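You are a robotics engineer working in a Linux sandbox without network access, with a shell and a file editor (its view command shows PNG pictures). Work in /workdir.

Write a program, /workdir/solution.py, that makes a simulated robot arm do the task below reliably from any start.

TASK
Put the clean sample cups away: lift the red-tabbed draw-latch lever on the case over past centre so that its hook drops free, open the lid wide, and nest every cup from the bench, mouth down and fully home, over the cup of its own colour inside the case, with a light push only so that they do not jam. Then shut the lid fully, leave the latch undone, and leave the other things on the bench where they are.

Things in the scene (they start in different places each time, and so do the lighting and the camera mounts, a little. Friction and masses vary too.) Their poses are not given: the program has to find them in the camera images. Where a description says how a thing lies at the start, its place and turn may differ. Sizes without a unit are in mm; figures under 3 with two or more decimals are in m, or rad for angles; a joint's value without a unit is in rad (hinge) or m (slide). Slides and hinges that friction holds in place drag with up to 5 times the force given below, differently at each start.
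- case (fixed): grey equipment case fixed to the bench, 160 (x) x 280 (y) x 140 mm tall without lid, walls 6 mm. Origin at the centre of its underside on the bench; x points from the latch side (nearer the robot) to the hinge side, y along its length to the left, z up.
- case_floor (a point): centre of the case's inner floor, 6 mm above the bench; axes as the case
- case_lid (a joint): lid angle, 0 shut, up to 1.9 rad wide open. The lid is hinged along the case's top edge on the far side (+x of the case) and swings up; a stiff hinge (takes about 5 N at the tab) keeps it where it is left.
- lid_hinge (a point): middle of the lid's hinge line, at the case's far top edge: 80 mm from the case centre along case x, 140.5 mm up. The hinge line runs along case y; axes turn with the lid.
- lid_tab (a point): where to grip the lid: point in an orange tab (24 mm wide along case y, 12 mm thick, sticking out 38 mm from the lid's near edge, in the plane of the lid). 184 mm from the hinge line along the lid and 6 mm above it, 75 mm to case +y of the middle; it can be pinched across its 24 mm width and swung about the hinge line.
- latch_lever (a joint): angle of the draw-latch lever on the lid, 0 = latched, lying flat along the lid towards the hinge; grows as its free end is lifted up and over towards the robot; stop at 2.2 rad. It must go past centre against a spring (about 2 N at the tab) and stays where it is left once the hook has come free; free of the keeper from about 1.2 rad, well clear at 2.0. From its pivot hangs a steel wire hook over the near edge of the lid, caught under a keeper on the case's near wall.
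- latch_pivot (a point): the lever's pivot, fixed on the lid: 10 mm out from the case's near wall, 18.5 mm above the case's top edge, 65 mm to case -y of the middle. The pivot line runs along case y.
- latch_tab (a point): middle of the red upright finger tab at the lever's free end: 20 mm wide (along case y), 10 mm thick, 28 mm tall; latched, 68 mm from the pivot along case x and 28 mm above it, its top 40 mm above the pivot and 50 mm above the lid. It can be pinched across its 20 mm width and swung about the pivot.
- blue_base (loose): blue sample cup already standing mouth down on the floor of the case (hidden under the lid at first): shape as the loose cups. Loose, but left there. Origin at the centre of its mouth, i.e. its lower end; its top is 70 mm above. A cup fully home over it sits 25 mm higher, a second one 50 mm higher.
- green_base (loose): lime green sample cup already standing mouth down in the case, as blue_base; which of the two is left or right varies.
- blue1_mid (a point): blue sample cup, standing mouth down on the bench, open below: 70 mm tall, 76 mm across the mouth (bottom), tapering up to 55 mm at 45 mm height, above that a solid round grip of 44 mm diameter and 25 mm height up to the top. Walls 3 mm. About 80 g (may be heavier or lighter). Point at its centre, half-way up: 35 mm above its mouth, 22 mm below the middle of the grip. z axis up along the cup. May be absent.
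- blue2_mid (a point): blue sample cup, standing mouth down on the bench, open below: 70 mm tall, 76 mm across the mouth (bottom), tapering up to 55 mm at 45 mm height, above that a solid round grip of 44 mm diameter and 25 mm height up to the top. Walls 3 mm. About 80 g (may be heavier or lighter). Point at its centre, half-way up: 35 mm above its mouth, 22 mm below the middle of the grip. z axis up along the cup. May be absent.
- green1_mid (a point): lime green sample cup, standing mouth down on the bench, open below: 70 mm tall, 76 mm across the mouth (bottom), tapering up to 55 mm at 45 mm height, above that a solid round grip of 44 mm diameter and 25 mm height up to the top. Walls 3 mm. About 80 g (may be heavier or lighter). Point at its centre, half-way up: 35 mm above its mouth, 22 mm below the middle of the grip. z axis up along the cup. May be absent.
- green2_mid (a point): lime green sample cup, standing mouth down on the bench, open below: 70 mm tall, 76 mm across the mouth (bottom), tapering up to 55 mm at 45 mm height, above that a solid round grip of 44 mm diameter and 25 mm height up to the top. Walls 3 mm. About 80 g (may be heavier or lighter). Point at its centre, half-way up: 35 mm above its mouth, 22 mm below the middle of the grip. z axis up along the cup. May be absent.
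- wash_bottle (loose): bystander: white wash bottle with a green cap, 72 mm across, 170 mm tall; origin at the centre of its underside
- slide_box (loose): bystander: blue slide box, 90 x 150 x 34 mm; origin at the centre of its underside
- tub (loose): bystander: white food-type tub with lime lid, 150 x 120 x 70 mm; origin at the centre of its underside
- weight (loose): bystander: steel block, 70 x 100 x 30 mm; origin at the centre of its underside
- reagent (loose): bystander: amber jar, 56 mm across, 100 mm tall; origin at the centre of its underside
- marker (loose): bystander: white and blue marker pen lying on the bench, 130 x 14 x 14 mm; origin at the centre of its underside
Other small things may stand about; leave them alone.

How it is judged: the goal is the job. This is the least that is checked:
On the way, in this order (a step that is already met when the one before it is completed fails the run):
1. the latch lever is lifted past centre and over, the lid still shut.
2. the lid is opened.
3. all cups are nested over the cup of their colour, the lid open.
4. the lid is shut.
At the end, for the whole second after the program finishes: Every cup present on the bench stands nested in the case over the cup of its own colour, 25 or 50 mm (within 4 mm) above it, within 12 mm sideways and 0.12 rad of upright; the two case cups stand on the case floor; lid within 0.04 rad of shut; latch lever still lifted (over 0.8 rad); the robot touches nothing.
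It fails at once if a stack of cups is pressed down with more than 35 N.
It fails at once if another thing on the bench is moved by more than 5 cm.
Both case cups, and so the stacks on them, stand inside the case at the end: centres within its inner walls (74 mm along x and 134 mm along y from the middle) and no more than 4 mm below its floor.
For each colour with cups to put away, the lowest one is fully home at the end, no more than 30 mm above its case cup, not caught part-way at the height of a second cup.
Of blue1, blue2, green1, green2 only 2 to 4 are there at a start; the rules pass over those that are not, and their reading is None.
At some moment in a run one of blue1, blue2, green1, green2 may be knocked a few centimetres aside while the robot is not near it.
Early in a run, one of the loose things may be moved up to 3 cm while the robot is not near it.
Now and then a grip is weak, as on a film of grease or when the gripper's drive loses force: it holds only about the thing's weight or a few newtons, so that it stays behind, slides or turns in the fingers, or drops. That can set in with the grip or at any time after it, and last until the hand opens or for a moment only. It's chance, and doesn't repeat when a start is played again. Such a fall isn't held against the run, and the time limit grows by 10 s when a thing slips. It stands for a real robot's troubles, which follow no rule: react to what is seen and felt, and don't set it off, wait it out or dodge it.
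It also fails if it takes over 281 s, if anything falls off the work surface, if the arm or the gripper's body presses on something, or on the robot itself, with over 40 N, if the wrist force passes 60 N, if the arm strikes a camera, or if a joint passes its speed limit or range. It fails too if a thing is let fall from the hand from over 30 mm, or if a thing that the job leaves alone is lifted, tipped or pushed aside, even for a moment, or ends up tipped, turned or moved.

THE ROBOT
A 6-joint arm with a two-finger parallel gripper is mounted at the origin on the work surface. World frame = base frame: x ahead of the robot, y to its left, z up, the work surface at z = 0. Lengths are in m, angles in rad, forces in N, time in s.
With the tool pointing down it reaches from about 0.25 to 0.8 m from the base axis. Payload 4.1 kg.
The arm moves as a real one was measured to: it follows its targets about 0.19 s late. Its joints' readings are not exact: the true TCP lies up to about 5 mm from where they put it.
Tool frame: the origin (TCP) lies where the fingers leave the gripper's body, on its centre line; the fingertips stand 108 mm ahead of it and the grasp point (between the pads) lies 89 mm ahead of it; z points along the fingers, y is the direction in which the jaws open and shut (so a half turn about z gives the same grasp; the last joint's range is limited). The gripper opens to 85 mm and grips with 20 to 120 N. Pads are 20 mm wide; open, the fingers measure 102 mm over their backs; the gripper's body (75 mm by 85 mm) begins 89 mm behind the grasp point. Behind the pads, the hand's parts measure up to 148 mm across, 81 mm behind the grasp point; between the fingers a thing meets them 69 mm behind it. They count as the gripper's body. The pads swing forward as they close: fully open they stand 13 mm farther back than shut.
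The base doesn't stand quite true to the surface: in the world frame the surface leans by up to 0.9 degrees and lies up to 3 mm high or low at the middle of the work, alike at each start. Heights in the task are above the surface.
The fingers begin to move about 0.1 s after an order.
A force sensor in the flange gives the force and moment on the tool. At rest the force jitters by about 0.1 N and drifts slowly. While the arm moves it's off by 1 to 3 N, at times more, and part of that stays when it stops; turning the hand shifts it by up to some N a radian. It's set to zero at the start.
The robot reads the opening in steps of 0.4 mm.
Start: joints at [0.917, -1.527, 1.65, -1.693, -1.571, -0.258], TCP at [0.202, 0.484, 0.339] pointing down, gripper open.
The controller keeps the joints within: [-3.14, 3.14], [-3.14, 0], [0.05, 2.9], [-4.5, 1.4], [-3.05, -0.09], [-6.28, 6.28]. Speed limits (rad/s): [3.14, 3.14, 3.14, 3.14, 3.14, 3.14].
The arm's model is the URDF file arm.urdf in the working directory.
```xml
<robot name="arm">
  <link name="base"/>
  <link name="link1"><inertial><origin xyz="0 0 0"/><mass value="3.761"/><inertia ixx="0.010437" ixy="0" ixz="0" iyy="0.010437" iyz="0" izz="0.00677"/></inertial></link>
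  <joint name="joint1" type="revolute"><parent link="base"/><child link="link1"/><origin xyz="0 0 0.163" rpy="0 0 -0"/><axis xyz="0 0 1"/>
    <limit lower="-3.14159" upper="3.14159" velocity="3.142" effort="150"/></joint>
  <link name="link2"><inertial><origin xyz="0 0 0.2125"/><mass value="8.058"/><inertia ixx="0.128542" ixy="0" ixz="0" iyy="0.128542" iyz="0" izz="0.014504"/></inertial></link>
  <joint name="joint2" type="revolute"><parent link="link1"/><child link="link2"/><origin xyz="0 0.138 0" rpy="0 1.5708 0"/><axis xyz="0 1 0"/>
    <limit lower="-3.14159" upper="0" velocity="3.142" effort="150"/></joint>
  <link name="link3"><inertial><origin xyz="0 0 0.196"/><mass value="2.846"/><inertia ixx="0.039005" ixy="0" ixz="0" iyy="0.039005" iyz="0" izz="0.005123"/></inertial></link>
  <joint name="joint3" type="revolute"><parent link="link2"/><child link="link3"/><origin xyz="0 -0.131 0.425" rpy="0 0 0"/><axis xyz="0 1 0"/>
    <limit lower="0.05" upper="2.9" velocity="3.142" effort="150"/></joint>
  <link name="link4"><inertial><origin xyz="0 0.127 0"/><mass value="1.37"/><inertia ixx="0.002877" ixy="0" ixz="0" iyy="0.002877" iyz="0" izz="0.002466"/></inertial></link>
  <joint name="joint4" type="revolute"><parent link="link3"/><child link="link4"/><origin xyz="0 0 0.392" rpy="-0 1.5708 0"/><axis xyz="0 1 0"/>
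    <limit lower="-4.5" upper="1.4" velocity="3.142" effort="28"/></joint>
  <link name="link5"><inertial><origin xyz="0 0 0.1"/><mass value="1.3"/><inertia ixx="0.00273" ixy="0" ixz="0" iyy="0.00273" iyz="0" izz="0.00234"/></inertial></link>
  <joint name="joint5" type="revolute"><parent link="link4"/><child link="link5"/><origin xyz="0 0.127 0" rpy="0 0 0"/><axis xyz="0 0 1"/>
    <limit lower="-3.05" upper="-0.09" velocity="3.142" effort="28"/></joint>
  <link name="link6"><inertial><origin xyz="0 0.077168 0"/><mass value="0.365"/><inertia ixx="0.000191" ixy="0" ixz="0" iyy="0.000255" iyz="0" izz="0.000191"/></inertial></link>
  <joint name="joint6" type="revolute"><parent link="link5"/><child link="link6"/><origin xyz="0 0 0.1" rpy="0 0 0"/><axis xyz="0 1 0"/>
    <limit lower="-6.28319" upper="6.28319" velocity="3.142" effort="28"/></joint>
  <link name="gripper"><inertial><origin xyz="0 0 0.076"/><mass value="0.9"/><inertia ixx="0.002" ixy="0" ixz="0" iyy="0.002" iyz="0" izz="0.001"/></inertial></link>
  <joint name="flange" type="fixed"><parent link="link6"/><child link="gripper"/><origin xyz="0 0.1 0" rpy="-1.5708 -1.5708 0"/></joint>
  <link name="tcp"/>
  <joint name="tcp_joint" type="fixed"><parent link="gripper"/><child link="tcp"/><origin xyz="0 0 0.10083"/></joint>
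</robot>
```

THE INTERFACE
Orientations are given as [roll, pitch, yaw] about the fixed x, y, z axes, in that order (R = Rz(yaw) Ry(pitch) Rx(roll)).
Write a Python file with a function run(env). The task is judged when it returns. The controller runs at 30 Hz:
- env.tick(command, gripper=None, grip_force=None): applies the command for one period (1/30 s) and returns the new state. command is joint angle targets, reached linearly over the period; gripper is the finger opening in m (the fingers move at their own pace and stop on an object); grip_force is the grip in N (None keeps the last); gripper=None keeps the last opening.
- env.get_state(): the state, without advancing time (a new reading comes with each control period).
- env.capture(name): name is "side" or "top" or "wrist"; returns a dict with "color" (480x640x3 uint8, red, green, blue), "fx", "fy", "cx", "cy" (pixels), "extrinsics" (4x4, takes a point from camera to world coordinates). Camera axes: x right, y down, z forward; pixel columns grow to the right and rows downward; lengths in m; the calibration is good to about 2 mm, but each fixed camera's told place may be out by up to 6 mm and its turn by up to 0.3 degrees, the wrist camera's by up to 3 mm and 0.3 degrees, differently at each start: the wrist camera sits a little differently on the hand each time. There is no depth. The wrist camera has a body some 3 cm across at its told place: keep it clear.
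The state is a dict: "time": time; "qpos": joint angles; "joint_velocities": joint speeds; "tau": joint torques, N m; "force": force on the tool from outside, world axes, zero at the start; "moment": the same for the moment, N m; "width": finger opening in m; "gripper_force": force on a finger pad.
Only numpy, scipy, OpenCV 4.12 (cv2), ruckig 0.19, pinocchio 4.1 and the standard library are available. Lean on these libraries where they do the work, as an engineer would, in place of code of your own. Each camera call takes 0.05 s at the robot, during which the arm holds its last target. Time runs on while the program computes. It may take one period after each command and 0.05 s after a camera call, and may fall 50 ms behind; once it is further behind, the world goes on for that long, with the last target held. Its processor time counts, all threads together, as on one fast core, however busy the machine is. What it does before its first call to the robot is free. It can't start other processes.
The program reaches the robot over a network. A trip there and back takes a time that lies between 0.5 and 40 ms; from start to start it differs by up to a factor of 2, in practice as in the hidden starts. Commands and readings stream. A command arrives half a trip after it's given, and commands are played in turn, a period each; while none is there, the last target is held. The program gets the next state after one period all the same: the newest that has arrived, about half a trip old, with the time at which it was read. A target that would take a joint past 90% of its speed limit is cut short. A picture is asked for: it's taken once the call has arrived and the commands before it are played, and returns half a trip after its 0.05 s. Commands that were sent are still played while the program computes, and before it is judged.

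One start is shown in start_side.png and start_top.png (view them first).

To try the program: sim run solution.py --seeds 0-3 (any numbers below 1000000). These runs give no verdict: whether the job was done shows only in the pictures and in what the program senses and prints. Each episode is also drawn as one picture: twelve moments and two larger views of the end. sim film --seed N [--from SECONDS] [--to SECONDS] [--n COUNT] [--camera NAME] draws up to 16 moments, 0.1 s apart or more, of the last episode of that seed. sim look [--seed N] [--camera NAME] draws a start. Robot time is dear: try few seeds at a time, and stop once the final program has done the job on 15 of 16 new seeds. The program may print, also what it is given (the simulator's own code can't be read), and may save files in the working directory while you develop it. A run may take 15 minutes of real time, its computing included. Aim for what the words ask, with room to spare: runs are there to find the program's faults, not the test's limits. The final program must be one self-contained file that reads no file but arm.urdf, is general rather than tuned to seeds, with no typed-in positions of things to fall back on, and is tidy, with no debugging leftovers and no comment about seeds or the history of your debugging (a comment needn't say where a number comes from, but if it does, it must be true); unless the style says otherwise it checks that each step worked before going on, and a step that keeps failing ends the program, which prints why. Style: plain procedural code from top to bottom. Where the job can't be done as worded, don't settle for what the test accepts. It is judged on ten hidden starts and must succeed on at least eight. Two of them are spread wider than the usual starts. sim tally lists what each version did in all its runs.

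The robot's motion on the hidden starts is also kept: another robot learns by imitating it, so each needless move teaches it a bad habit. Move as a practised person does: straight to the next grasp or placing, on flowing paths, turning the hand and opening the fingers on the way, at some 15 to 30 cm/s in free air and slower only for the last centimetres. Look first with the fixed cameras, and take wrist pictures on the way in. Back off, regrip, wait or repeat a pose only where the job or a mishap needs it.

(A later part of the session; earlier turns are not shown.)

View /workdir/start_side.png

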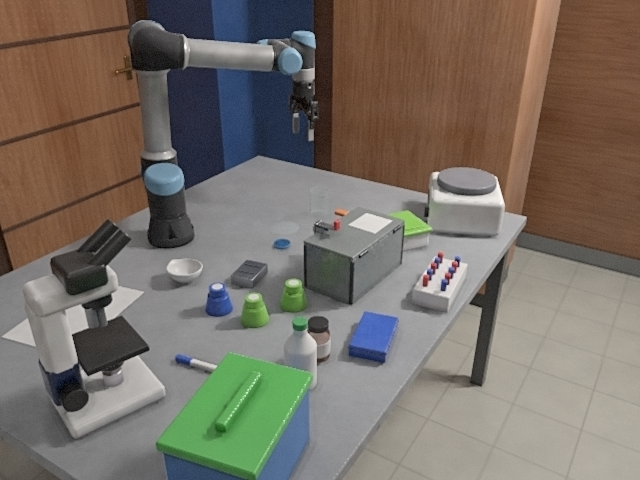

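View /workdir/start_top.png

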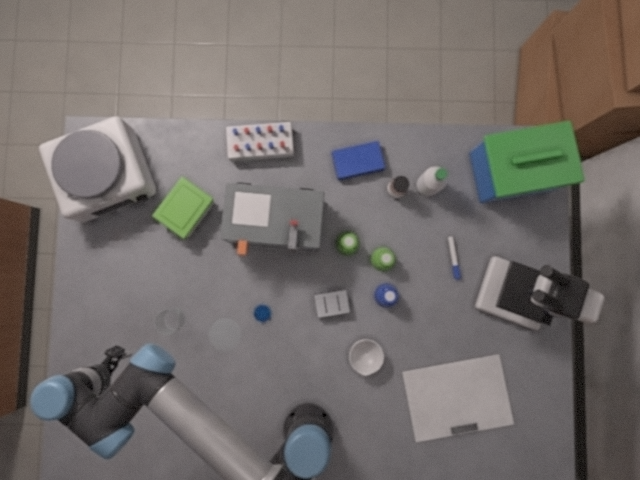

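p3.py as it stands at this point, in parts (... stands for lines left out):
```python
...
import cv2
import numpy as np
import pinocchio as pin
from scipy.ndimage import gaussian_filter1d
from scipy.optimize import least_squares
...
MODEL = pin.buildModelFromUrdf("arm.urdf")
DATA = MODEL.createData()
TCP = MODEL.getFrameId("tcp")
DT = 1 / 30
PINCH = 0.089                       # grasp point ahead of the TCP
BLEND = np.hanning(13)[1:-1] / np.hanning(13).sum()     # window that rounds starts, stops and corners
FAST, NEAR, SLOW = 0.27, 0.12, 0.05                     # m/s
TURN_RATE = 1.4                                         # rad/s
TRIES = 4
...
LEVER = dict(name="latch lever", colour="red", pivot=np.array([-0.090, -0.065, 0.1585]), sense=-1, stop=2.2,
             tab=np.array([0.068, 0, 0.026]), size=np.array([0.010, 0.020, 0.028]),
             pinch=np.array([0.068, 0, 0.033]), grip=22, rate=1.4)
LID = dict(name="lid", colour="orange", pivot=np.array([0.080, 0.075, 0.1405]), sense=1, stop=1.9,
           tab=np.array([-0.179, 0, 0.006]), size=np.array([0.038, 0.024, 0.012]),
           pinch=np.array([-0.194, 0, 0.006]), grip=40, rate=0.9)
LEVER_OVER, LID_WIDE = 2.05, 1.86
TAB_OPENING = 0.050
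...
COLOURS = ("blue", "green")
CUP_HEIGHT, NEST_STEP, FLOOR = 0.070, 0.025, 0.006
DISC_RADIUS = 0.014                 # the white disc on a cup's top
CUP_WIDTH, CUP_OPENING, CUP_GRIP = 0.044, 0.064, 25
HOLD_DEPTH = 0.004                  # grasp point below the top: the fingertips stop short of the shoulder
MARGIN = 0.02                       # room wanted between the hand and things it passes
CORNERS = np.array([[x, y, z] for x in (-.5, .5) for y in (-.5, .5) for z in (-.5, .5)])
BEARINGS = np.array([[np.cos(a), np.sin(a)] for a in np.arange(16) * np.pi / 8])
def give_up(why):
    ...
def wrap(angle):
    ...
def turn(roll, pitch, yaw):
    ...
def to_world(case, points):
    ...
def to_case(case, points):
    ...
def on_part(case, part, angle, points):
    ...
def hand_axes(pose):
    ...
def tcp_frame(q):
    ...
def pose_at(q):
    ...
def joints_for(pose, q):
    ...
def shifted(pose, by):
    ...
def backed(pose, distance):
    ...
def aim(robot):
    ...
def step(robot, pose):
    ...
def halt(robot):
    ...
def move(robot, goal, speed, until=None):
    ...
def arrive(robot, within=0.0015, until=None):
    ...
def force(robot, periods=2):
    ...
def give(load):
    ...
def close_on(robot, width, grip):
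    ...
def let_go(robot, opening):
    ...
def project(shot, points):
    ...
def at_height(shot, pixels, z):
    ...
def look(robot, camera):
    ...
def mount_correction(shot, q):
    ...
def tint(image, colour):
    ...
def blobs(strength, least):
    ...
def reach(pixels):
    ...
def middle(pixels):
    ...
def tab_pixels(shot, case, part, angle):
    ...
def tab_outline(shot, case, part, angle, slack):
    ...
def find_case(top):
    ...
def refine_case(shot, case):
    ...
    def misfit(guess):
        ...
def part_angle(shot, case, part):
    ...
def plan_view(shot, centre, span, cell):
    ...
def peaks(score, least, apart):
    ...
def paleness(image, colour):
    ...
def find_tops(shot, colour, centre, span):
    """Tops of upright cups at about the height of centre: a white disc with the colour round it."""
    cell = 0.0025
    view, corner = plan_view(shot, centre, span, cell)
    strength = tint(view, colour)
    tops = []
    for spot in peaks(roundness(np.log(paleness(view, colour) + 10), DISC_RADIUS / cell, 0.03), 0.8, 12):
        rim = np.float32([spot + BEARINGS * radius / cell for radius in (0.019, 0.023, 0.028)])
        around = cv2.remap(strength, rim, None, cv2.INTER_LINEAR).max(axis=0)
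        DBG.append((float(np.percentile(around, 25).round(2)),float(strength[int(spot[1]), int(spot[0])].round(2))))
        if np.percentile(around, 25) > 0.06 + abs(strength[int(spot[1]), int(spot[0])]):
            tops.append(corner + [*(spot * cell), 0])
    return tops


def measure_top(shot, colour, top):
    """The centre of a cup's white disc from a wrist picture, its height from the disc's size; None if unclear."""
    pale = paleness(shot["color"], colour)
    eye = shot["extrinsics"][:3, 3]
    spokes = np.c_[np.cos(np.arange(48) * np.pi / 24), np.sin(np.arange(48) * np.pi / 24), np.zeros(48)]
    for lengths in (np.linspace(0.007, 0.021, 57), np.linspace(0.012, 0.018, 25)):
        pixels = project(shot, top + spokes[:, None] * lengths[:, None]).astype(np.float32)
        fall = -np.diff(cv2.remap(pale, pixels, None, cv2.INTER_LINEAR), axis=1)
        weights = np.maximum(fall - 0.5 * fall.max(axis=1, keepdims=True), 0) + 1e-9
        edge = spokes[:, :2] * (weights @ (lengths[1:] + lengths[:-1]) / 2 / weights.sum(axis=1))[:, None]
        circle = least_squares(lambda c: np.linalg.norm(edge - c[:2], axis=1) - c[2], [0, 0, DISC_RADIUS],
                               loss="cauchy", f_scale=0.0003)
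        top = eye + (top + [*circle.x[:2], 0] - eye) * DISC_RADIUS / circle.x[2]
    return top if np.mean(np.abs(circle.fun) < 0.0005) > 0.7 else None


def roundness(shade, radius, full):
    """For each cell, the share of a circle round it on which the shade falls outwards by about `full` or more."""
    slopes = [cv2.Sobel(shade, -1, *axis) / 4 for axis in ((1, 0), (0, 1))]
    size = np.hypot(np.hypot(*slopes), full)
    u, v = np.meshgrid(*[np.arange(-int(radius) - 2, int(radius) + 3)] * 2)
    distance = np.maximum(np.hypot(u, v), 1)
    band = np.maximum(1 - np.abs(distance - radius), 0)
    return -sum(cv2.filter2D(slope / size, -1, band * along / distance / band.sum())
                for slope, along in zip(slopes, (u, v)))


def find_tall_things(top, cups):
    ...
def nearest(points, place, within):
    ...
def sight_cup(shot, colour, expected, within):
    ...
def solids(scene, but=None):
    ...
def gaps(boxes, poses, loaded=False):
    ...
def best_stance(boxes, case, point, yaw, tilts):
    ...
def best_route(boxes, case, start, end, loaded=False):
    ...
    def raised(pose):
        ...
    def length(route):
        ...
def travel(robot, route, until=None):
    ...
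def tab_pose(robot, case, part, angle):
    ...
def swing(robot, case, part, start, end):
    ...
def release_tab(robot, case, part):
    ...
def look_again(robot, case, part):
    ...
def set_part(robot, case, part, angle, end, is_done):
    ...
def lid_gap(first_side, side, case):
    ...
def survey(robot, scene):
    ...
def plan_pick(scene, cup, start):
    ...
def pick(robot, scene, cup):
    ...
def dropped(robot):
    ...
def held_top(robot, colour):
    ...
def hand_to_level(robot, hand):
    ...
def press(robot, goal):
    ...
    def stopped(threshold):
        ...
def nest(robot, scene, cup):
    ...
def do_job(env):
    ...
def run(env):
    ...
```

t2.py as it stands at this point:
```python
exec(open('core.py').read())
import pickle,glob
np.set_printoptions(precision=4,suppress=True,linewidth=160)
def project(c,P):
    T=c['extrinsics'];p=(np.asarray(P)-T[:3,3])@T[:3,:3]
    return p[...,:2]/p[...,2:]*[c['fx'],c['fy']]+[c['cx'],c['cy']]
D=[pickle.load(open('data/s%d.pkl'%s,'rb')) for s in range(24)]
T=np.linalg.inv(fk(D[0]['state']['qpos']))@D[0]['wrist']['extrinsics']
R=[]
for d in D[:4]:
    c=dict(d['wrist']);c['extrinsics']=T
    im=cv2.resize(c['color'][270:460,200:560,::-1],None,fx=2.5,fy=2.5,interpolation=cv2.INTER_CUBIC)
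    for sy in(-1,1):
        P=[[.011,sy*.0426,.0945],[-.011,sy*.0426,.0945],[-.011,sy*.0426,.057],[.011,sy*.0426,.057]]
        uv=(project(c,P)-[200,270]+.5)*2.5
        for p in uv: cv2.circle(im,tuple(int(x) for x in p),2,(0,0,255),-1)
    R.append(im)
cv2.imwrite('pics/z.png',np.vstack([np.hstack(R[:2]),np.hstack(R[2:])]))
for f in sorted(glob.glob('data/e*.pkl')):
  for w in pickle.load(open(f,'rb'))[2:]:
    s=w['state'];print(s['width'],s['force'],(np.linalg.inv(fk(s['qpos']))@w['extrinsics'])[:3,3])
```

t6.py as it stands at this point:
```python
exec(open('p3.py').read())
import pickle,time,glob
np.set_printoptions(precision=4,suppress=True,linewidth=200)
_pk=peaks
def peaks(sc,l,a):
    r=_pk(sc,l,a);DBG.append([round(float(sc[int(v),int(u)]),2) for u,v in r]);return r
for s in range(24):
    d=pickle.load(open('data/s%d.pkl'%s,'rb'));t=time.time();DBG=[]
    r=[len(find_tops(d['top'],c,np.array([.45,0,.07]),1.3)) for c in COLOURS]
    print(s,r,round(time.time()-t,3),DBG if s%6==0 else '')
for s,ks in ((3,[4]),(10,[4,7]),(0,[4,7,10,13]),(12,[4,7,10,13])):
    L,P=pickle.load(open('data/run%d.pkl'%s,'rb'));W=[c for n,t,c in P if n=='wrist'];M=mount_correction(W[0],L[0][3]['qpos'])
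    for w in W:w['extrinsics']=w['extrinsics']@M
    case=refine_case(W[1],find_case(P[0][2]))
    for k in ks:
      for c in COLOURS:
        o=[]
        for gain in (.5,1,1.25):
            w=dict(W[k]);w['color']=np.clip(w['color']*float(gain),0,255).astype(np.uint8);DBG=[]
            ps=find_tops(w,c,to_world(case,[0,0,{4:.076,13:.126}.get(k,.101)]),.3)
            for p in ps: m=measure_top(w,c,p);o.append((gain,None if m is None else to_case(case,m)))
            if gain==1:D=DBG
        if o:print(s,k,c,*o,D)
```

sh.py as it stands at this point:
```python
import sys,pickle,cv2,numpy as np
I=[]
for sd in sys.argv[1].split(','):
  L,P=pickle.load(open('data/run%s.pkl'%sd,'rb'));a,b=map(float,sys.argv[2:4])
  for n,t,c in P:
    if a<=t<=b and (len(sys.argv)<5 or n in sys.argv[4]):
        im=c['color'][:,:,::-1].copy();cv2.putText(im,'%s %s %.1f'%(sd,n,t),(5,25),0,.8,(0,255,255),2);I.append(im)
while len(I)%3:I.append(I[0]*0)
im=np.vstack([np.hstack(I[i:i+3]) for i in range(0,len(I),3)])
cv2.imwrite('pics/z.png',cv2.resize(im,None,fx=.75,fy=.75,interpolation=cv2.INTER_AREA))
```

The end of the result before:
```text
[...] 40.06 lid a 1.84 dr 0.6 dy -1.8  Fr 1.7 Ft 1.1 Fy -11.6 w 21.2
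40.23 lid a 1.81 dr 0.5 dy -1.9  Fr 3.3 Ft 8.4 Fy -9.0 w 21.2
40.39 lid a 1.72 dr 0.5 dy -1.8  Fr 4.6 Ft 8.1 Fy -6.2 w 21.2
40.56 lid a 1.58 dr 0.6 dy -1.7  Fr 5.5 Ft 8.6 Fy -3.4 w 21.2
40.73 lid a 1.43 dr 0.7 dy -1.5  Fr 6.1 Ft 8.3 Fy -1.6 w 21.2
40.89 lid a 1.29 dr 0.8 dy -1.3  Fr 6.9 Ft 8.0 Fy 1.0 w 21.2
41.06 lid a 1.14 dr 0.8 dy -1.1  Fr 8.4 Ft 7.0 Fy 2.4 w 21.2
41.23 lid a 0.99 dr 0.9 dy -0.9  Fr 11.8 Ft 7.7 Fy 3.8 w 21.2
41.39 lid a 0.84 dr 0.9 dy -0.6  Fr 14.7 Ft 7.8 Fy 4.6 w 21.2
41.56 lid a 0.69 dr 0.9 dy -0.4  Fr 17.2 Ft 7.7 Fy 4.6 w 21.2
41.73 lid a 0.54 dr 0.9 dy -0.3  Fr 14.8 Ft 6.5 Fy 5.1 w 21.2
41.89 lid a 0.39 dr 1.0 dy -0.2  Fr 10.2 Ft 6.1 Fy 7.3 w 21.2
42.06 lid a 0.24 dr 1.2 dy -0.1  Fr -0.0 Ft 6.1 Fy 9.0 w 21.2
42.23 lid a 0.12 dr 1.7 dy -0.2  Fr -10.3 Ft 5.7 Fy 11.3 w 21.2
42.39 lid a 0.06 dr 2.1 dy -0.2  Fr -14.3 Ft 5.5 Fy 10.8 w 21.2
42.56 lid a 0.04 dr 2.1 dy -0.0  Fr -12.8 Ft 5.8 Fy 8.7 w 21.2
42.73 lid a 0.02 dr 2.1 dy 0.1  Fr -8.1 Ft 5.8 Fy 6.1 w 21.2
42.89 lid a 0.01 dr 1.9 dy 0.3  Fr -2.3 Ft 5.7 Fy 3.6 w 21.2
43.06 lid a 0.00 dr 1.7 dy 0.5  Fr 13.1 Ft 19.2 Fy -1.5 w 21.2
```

```bash
cd /workdir; python3 - <<'E'
s=open('p3.py').read()
a=s.index('    for lengths in (np.linspace(0.007');b=s.index('def roundness')
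s=s[:a]+'''    for slack in (0.005, 0.003, 0.002):
        lengths = DISC_RADIUS + np.linspace(-slack, slack, 33)
        pixels = project(shot, top + spokes[:, None] * lengths[:, None]).astype(np.float32)
        fall = -np.diff(cv2.remap(pale, pixels, None, cv2.INTER_LINEAR), axis=1)
        weights = np.maximum(fall - 0.5 * fall.max(axis=1, keepdims=True), 0) + 1e-9
        radii = weights @ (lengths[1:] + lengths[:-1]) / 2 / weights.sum(axis=1)
        terms = np.c_[spokes[:, :2], np.ones(48)]
        circle = least_squares(lambda c: terms @ c - radii, [0, 0, np.median(radii)], jac=lambda c: terms,
                               loss="soft_l1", f_scale=0.0003, x_scale=0.001, gtol=1e-12)
        top = eye + (top + [*circle.x[:2], 0] - eye) * DISC_RADIUS / circle.x[2]
    return top if np.mean(np.abs(circle.fun) < 0.0005) > 0.7 else None


'''+s[b:]
s=s.replace("0.03), 0.8, 12)","0.03), 0.85, 12)")
open('p3.py','w').write(s)
E
OMP_NUM_THREADS=1 python3 t6.py | tail -n +25 | cut -c1-150
cat > t7.py <<'E'
exec(open('p3.py').read())
import pickle,glob
np.set_printoptions(precision=4,suppress=True,linewidth=200)
def label(w,case):
    view,corner=plan_view(w,to_world(case,[0,0,.1487]),.4,.001)
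    g=cv2.GaussianBlur(view[:,:,1],(3,3),0)
    sp=np.round((to_world(case,[.01,.065,0])-corner)[:2]/.001).astype(int)
    sp2=np.round((to_world(case,[.01,-.02,0])-corner)[:2]/.001).astype(int)
    m=(g>(int(g[sp[1],sp[0]])+int(g[sp2[1],sp2[0]]))/2).astype(np.uint8)
    c=[c for c in cv2.findContours(m,cv2.RETR_EXTERNAL,cv2.CHAIN_APPROX_NONE)[0] if cv2.pointPolygonTest(c,sp.tolist(),False)>0][0]
    (u,v),wh,a=cv2.minAreaRect(c);return np.round((np.radians(a)+np.pi/4)%(np.pi/2)-np.pi/4,4),np.round(wh,1),to_case(case,corner+[u*.001,v*.001,0])
q0=np.array([0.917, -1.527, 1.65, -1.693, -1.571, -0.258])
for f in sorted(glob.glob('data/e*.pkl')):
    L=pickle.load(open(f,'rb'));c=find_case(L[0]);M=mount_correction(L[1],q0)
    for w in L[2:7]:
        w['extrinsics']=w['extrinsics']@M;k=refine_case(w,c);print(k,*label(w,k))
I=[]
for s in (0,3,10,12):
    L,P=pickle.load(open('data/run%d.pkl'%s,'rb'));W=[c for n,t,c in P if n=='wrist'];M=mount_correction(W[0],q0);w=W[1];w['extrinsics']=w['extrinsics']@M
    k=refine_case(w,find_case(P[0][2]));print(s,k,*label(w,k));im=w['color'][:,:,::-1].copy()
    im=cv2.resize(im,None,fx=1.5,fy=1.5,interpolation=cv2.INTER_CUBIC)
    for part in (LEVER,LID):
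        cv2.polylines(im,[cv2.convexHull(np.round((tab_pixels(w,k,part,0)+.5)*1.5-.5).astype(np.int32))],True,(0,255,0))
        for p in tab_outline(w,k,part,0,20): im[int((p[1]+.5)*1.5),int((p[0]+.5)*1.5)]=(255,255,0)
    I.append(im[:600])
cv2.imwrite('pics/z.png',np.vstack([np.hstack(I[:2]),np.hstack(I[2:])]))
E
python3 t7.py
```

View /workdir/pics/z.png

```text
3 4 blue (0.5, array([ 0.0034, -0.0653,  0.0823])) (1, array([ 0.0034, -0.0653,  0.0823])) (1.25, array([ 0.0038, -0.0646,  0.0864])) [[1.0, 0.99], (0
3 4 green (0.5, array([-0.0089,  0.0605,  0.0757])) (1, array([-0.0089,  0.0605,  0.0759])) (1.25, array([-0.006 ,  0.0579,  0.0932])) [[0.99, 0.96], 
10 4 blue (0.5, array([-0.003 , -0.0546,  0.0823])) (1, array([-0.003 , -0.0546,  0.0824])) (1.25, array([-0.001 , -0.053 ,  0.0938])) [[1.0, 0.98], (
10 4 green (0.5, array([-0.0009,  0.0564,  0.0766])) (1, array([-0.0009,  0.0564,  0.0767])) (1.25, array([0.0022, 0.0537, 0.0952])) [[0.99, 0.93], (0
10 7 blue (0.5, array([-0.0027, -0.0553,  0.1035])) (1, array([-0.0027, -0.0553,  0.1035])) (1.25, None) [[0.99, 0.93, 0.92], (0.20999999344348907, 0.
0 4 blue (0.5, array([-0.0014, -0.0541,  0.0807])) (1, array([-0.0014, -0.0541,  0.0808])) (1.25, array([-0.0004, -0.0532,  0.0871])) [[1.0, 0.99], (0
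0 4 green (0.5, array([0.0043, 0.0672, 0.0748])) (1, array([0.0043, 0.0672, 0.0748])) (1.25, array([0.0058, 0.0656, 0.0849])) [[0.99, 0.96], (0.310000
0 7 blue (0.5, array([-0.0014, -0.0543,  0.1004])) (1, array([-0.0014, -0.0543,  0.1004])) (1.25, array([-0.0012, -0.0541,  0.1013])) [[0.99, 0.99, 0.
0 7 green (0.5, None) (1, None) (1.25, None) [[0.99, 0.91, 0.86], (0.20999999344348907, 0.0), (-0.20000000298023224, 0.0), (0.0, 0.12999999523162842)]
0 10 green (0.5, array([0.0044, 0.067 , 0.0975])) (1, array([0.0045, 0.067 , 0.0976])) (1.25, array([0.0045, 0.0671, 0.0976])) [[0.93], (0.33000001311
0 13 green (0.5, array([0.0043, 0.0666, 0.1215])) (1, array([0.0043, 0.0666, 0.1215])) (1.25, array([0.0044, 0.0667, 0.1215])) [[0.93], (0.33000001311
12 4 blue (0.5, array([ 0.0053, -0.0555,  0.0816])) (1, array([ 0.0053, -0.0555,  0.0817])) (1.25, array([ 0.0063, -0.0545,  0.0885])) [[1.0, 0.99], (
12 4 green (0.5, array([-0.0043,  0.0577,  0.0782])) (1, array([-0.0043,  0.0577,  0.0782])) (1.25, array([-0.0023,  0.0559,  0.09  ])) [[1.0, 0.95, 0
12 7 green (0.5, array([-0.0041,  0.0577,  0.0983])) (1, array([-0.004 ,  0.0577,  0.0983])) (1.25, array([-0.0036,  0.0584,  0.1003])) [[0.99], (0.28
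12 10 blue (0.5, array([ 0.0053, -0.0557,  0.1019])) (1, array([ 0.0053, -0.0558,  0.1019])) (1.25, array([ 0.0057, -0.0553,  0.1033])) [[0.99, 0.99],
12 10 green (0.5, array([-0.0032,  0.0578,  0.0988])) (1, array([-0.0032,  0.0578,  0.0988])) (1.25, array([-0.0021,  0.0569,  0.1015])) [[0.99, 0.87]
12 13 green (0.5, array([-0.004 ,  0.0574,  0.1243])) (1, array([-0.004 ,  0.0574,  0.1243])) (1.25, array([-0.0036,  0.058 ,  0.1263])) [[0.99], (0.3
[ 0.5742  0.165   0.0056 -0.2053] -0.1974 [100.   90.2] [0.0084 0.0601 0.1487]
[ 0.5726  0.1635  0.0052 -0.1968] -0.543 [123.1 222.8] [-0.0393  0.0795  0.1487]
[ 0.5729  0.1636  0.0045 -0.1897] -0.1974 [124.1 144.3] [-0.0169  0.0734  0.1487]
[ 0.5706  0.1651  0.0045 -0.1858] -0.1936 [101.2  91.2] [0.0128 0.0611 0.1487]
[ 0.5729  0.1638  0.0037 -0.1938] -0.1936 [101.2  68.8] [-0.0005  0.0617  0.1487]
[ 0.5289  0.0543  0.0039 -0.1503] -0.1419 [100.1  90.2] [0.0091 0.0605 0.1487]
[ 0.5278  0.0532  0.0041 -0.1442] -0.1419 [100.1  90.1] [0.0103 0.0613 0.1487]
[ 0.5281  0.0534  0.0037 -0.1374] -0.1394 [100.3  90.7] [0.0099 0.0608 0.1487]
[ 0.5263  0.0542  0.0037 -0.1301] -0.138 [100.6  91.5] [0.0127 0.0608 0.1487]
[ 0.528   0.0536  0.0034 -0.1376] -0.1419 [100.7  65.3] [-0.0017  0.0608  0.1487]
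0 [ 0.5745  0.1646  0.0057 -0.1821] -0.194 [137.4 134. ] [-0.012   0.0785  0.1487]
3 [ 0.6419 -0.0022  0.0047  0.0413] 0.029 [90.  99.9] [0.0107 0.0596 0.1487]
10 [ 0.5293  0.0547  0.0036 -0.1284] -0.1419 [126.4 133.9] [-0.0121  0.0729  0.1487]
12 [ 0.4792  0.2516  0.0047 -0.1164] -0.1326 [99.7 89.5] [0.0104 0.0586 0.1487]
```

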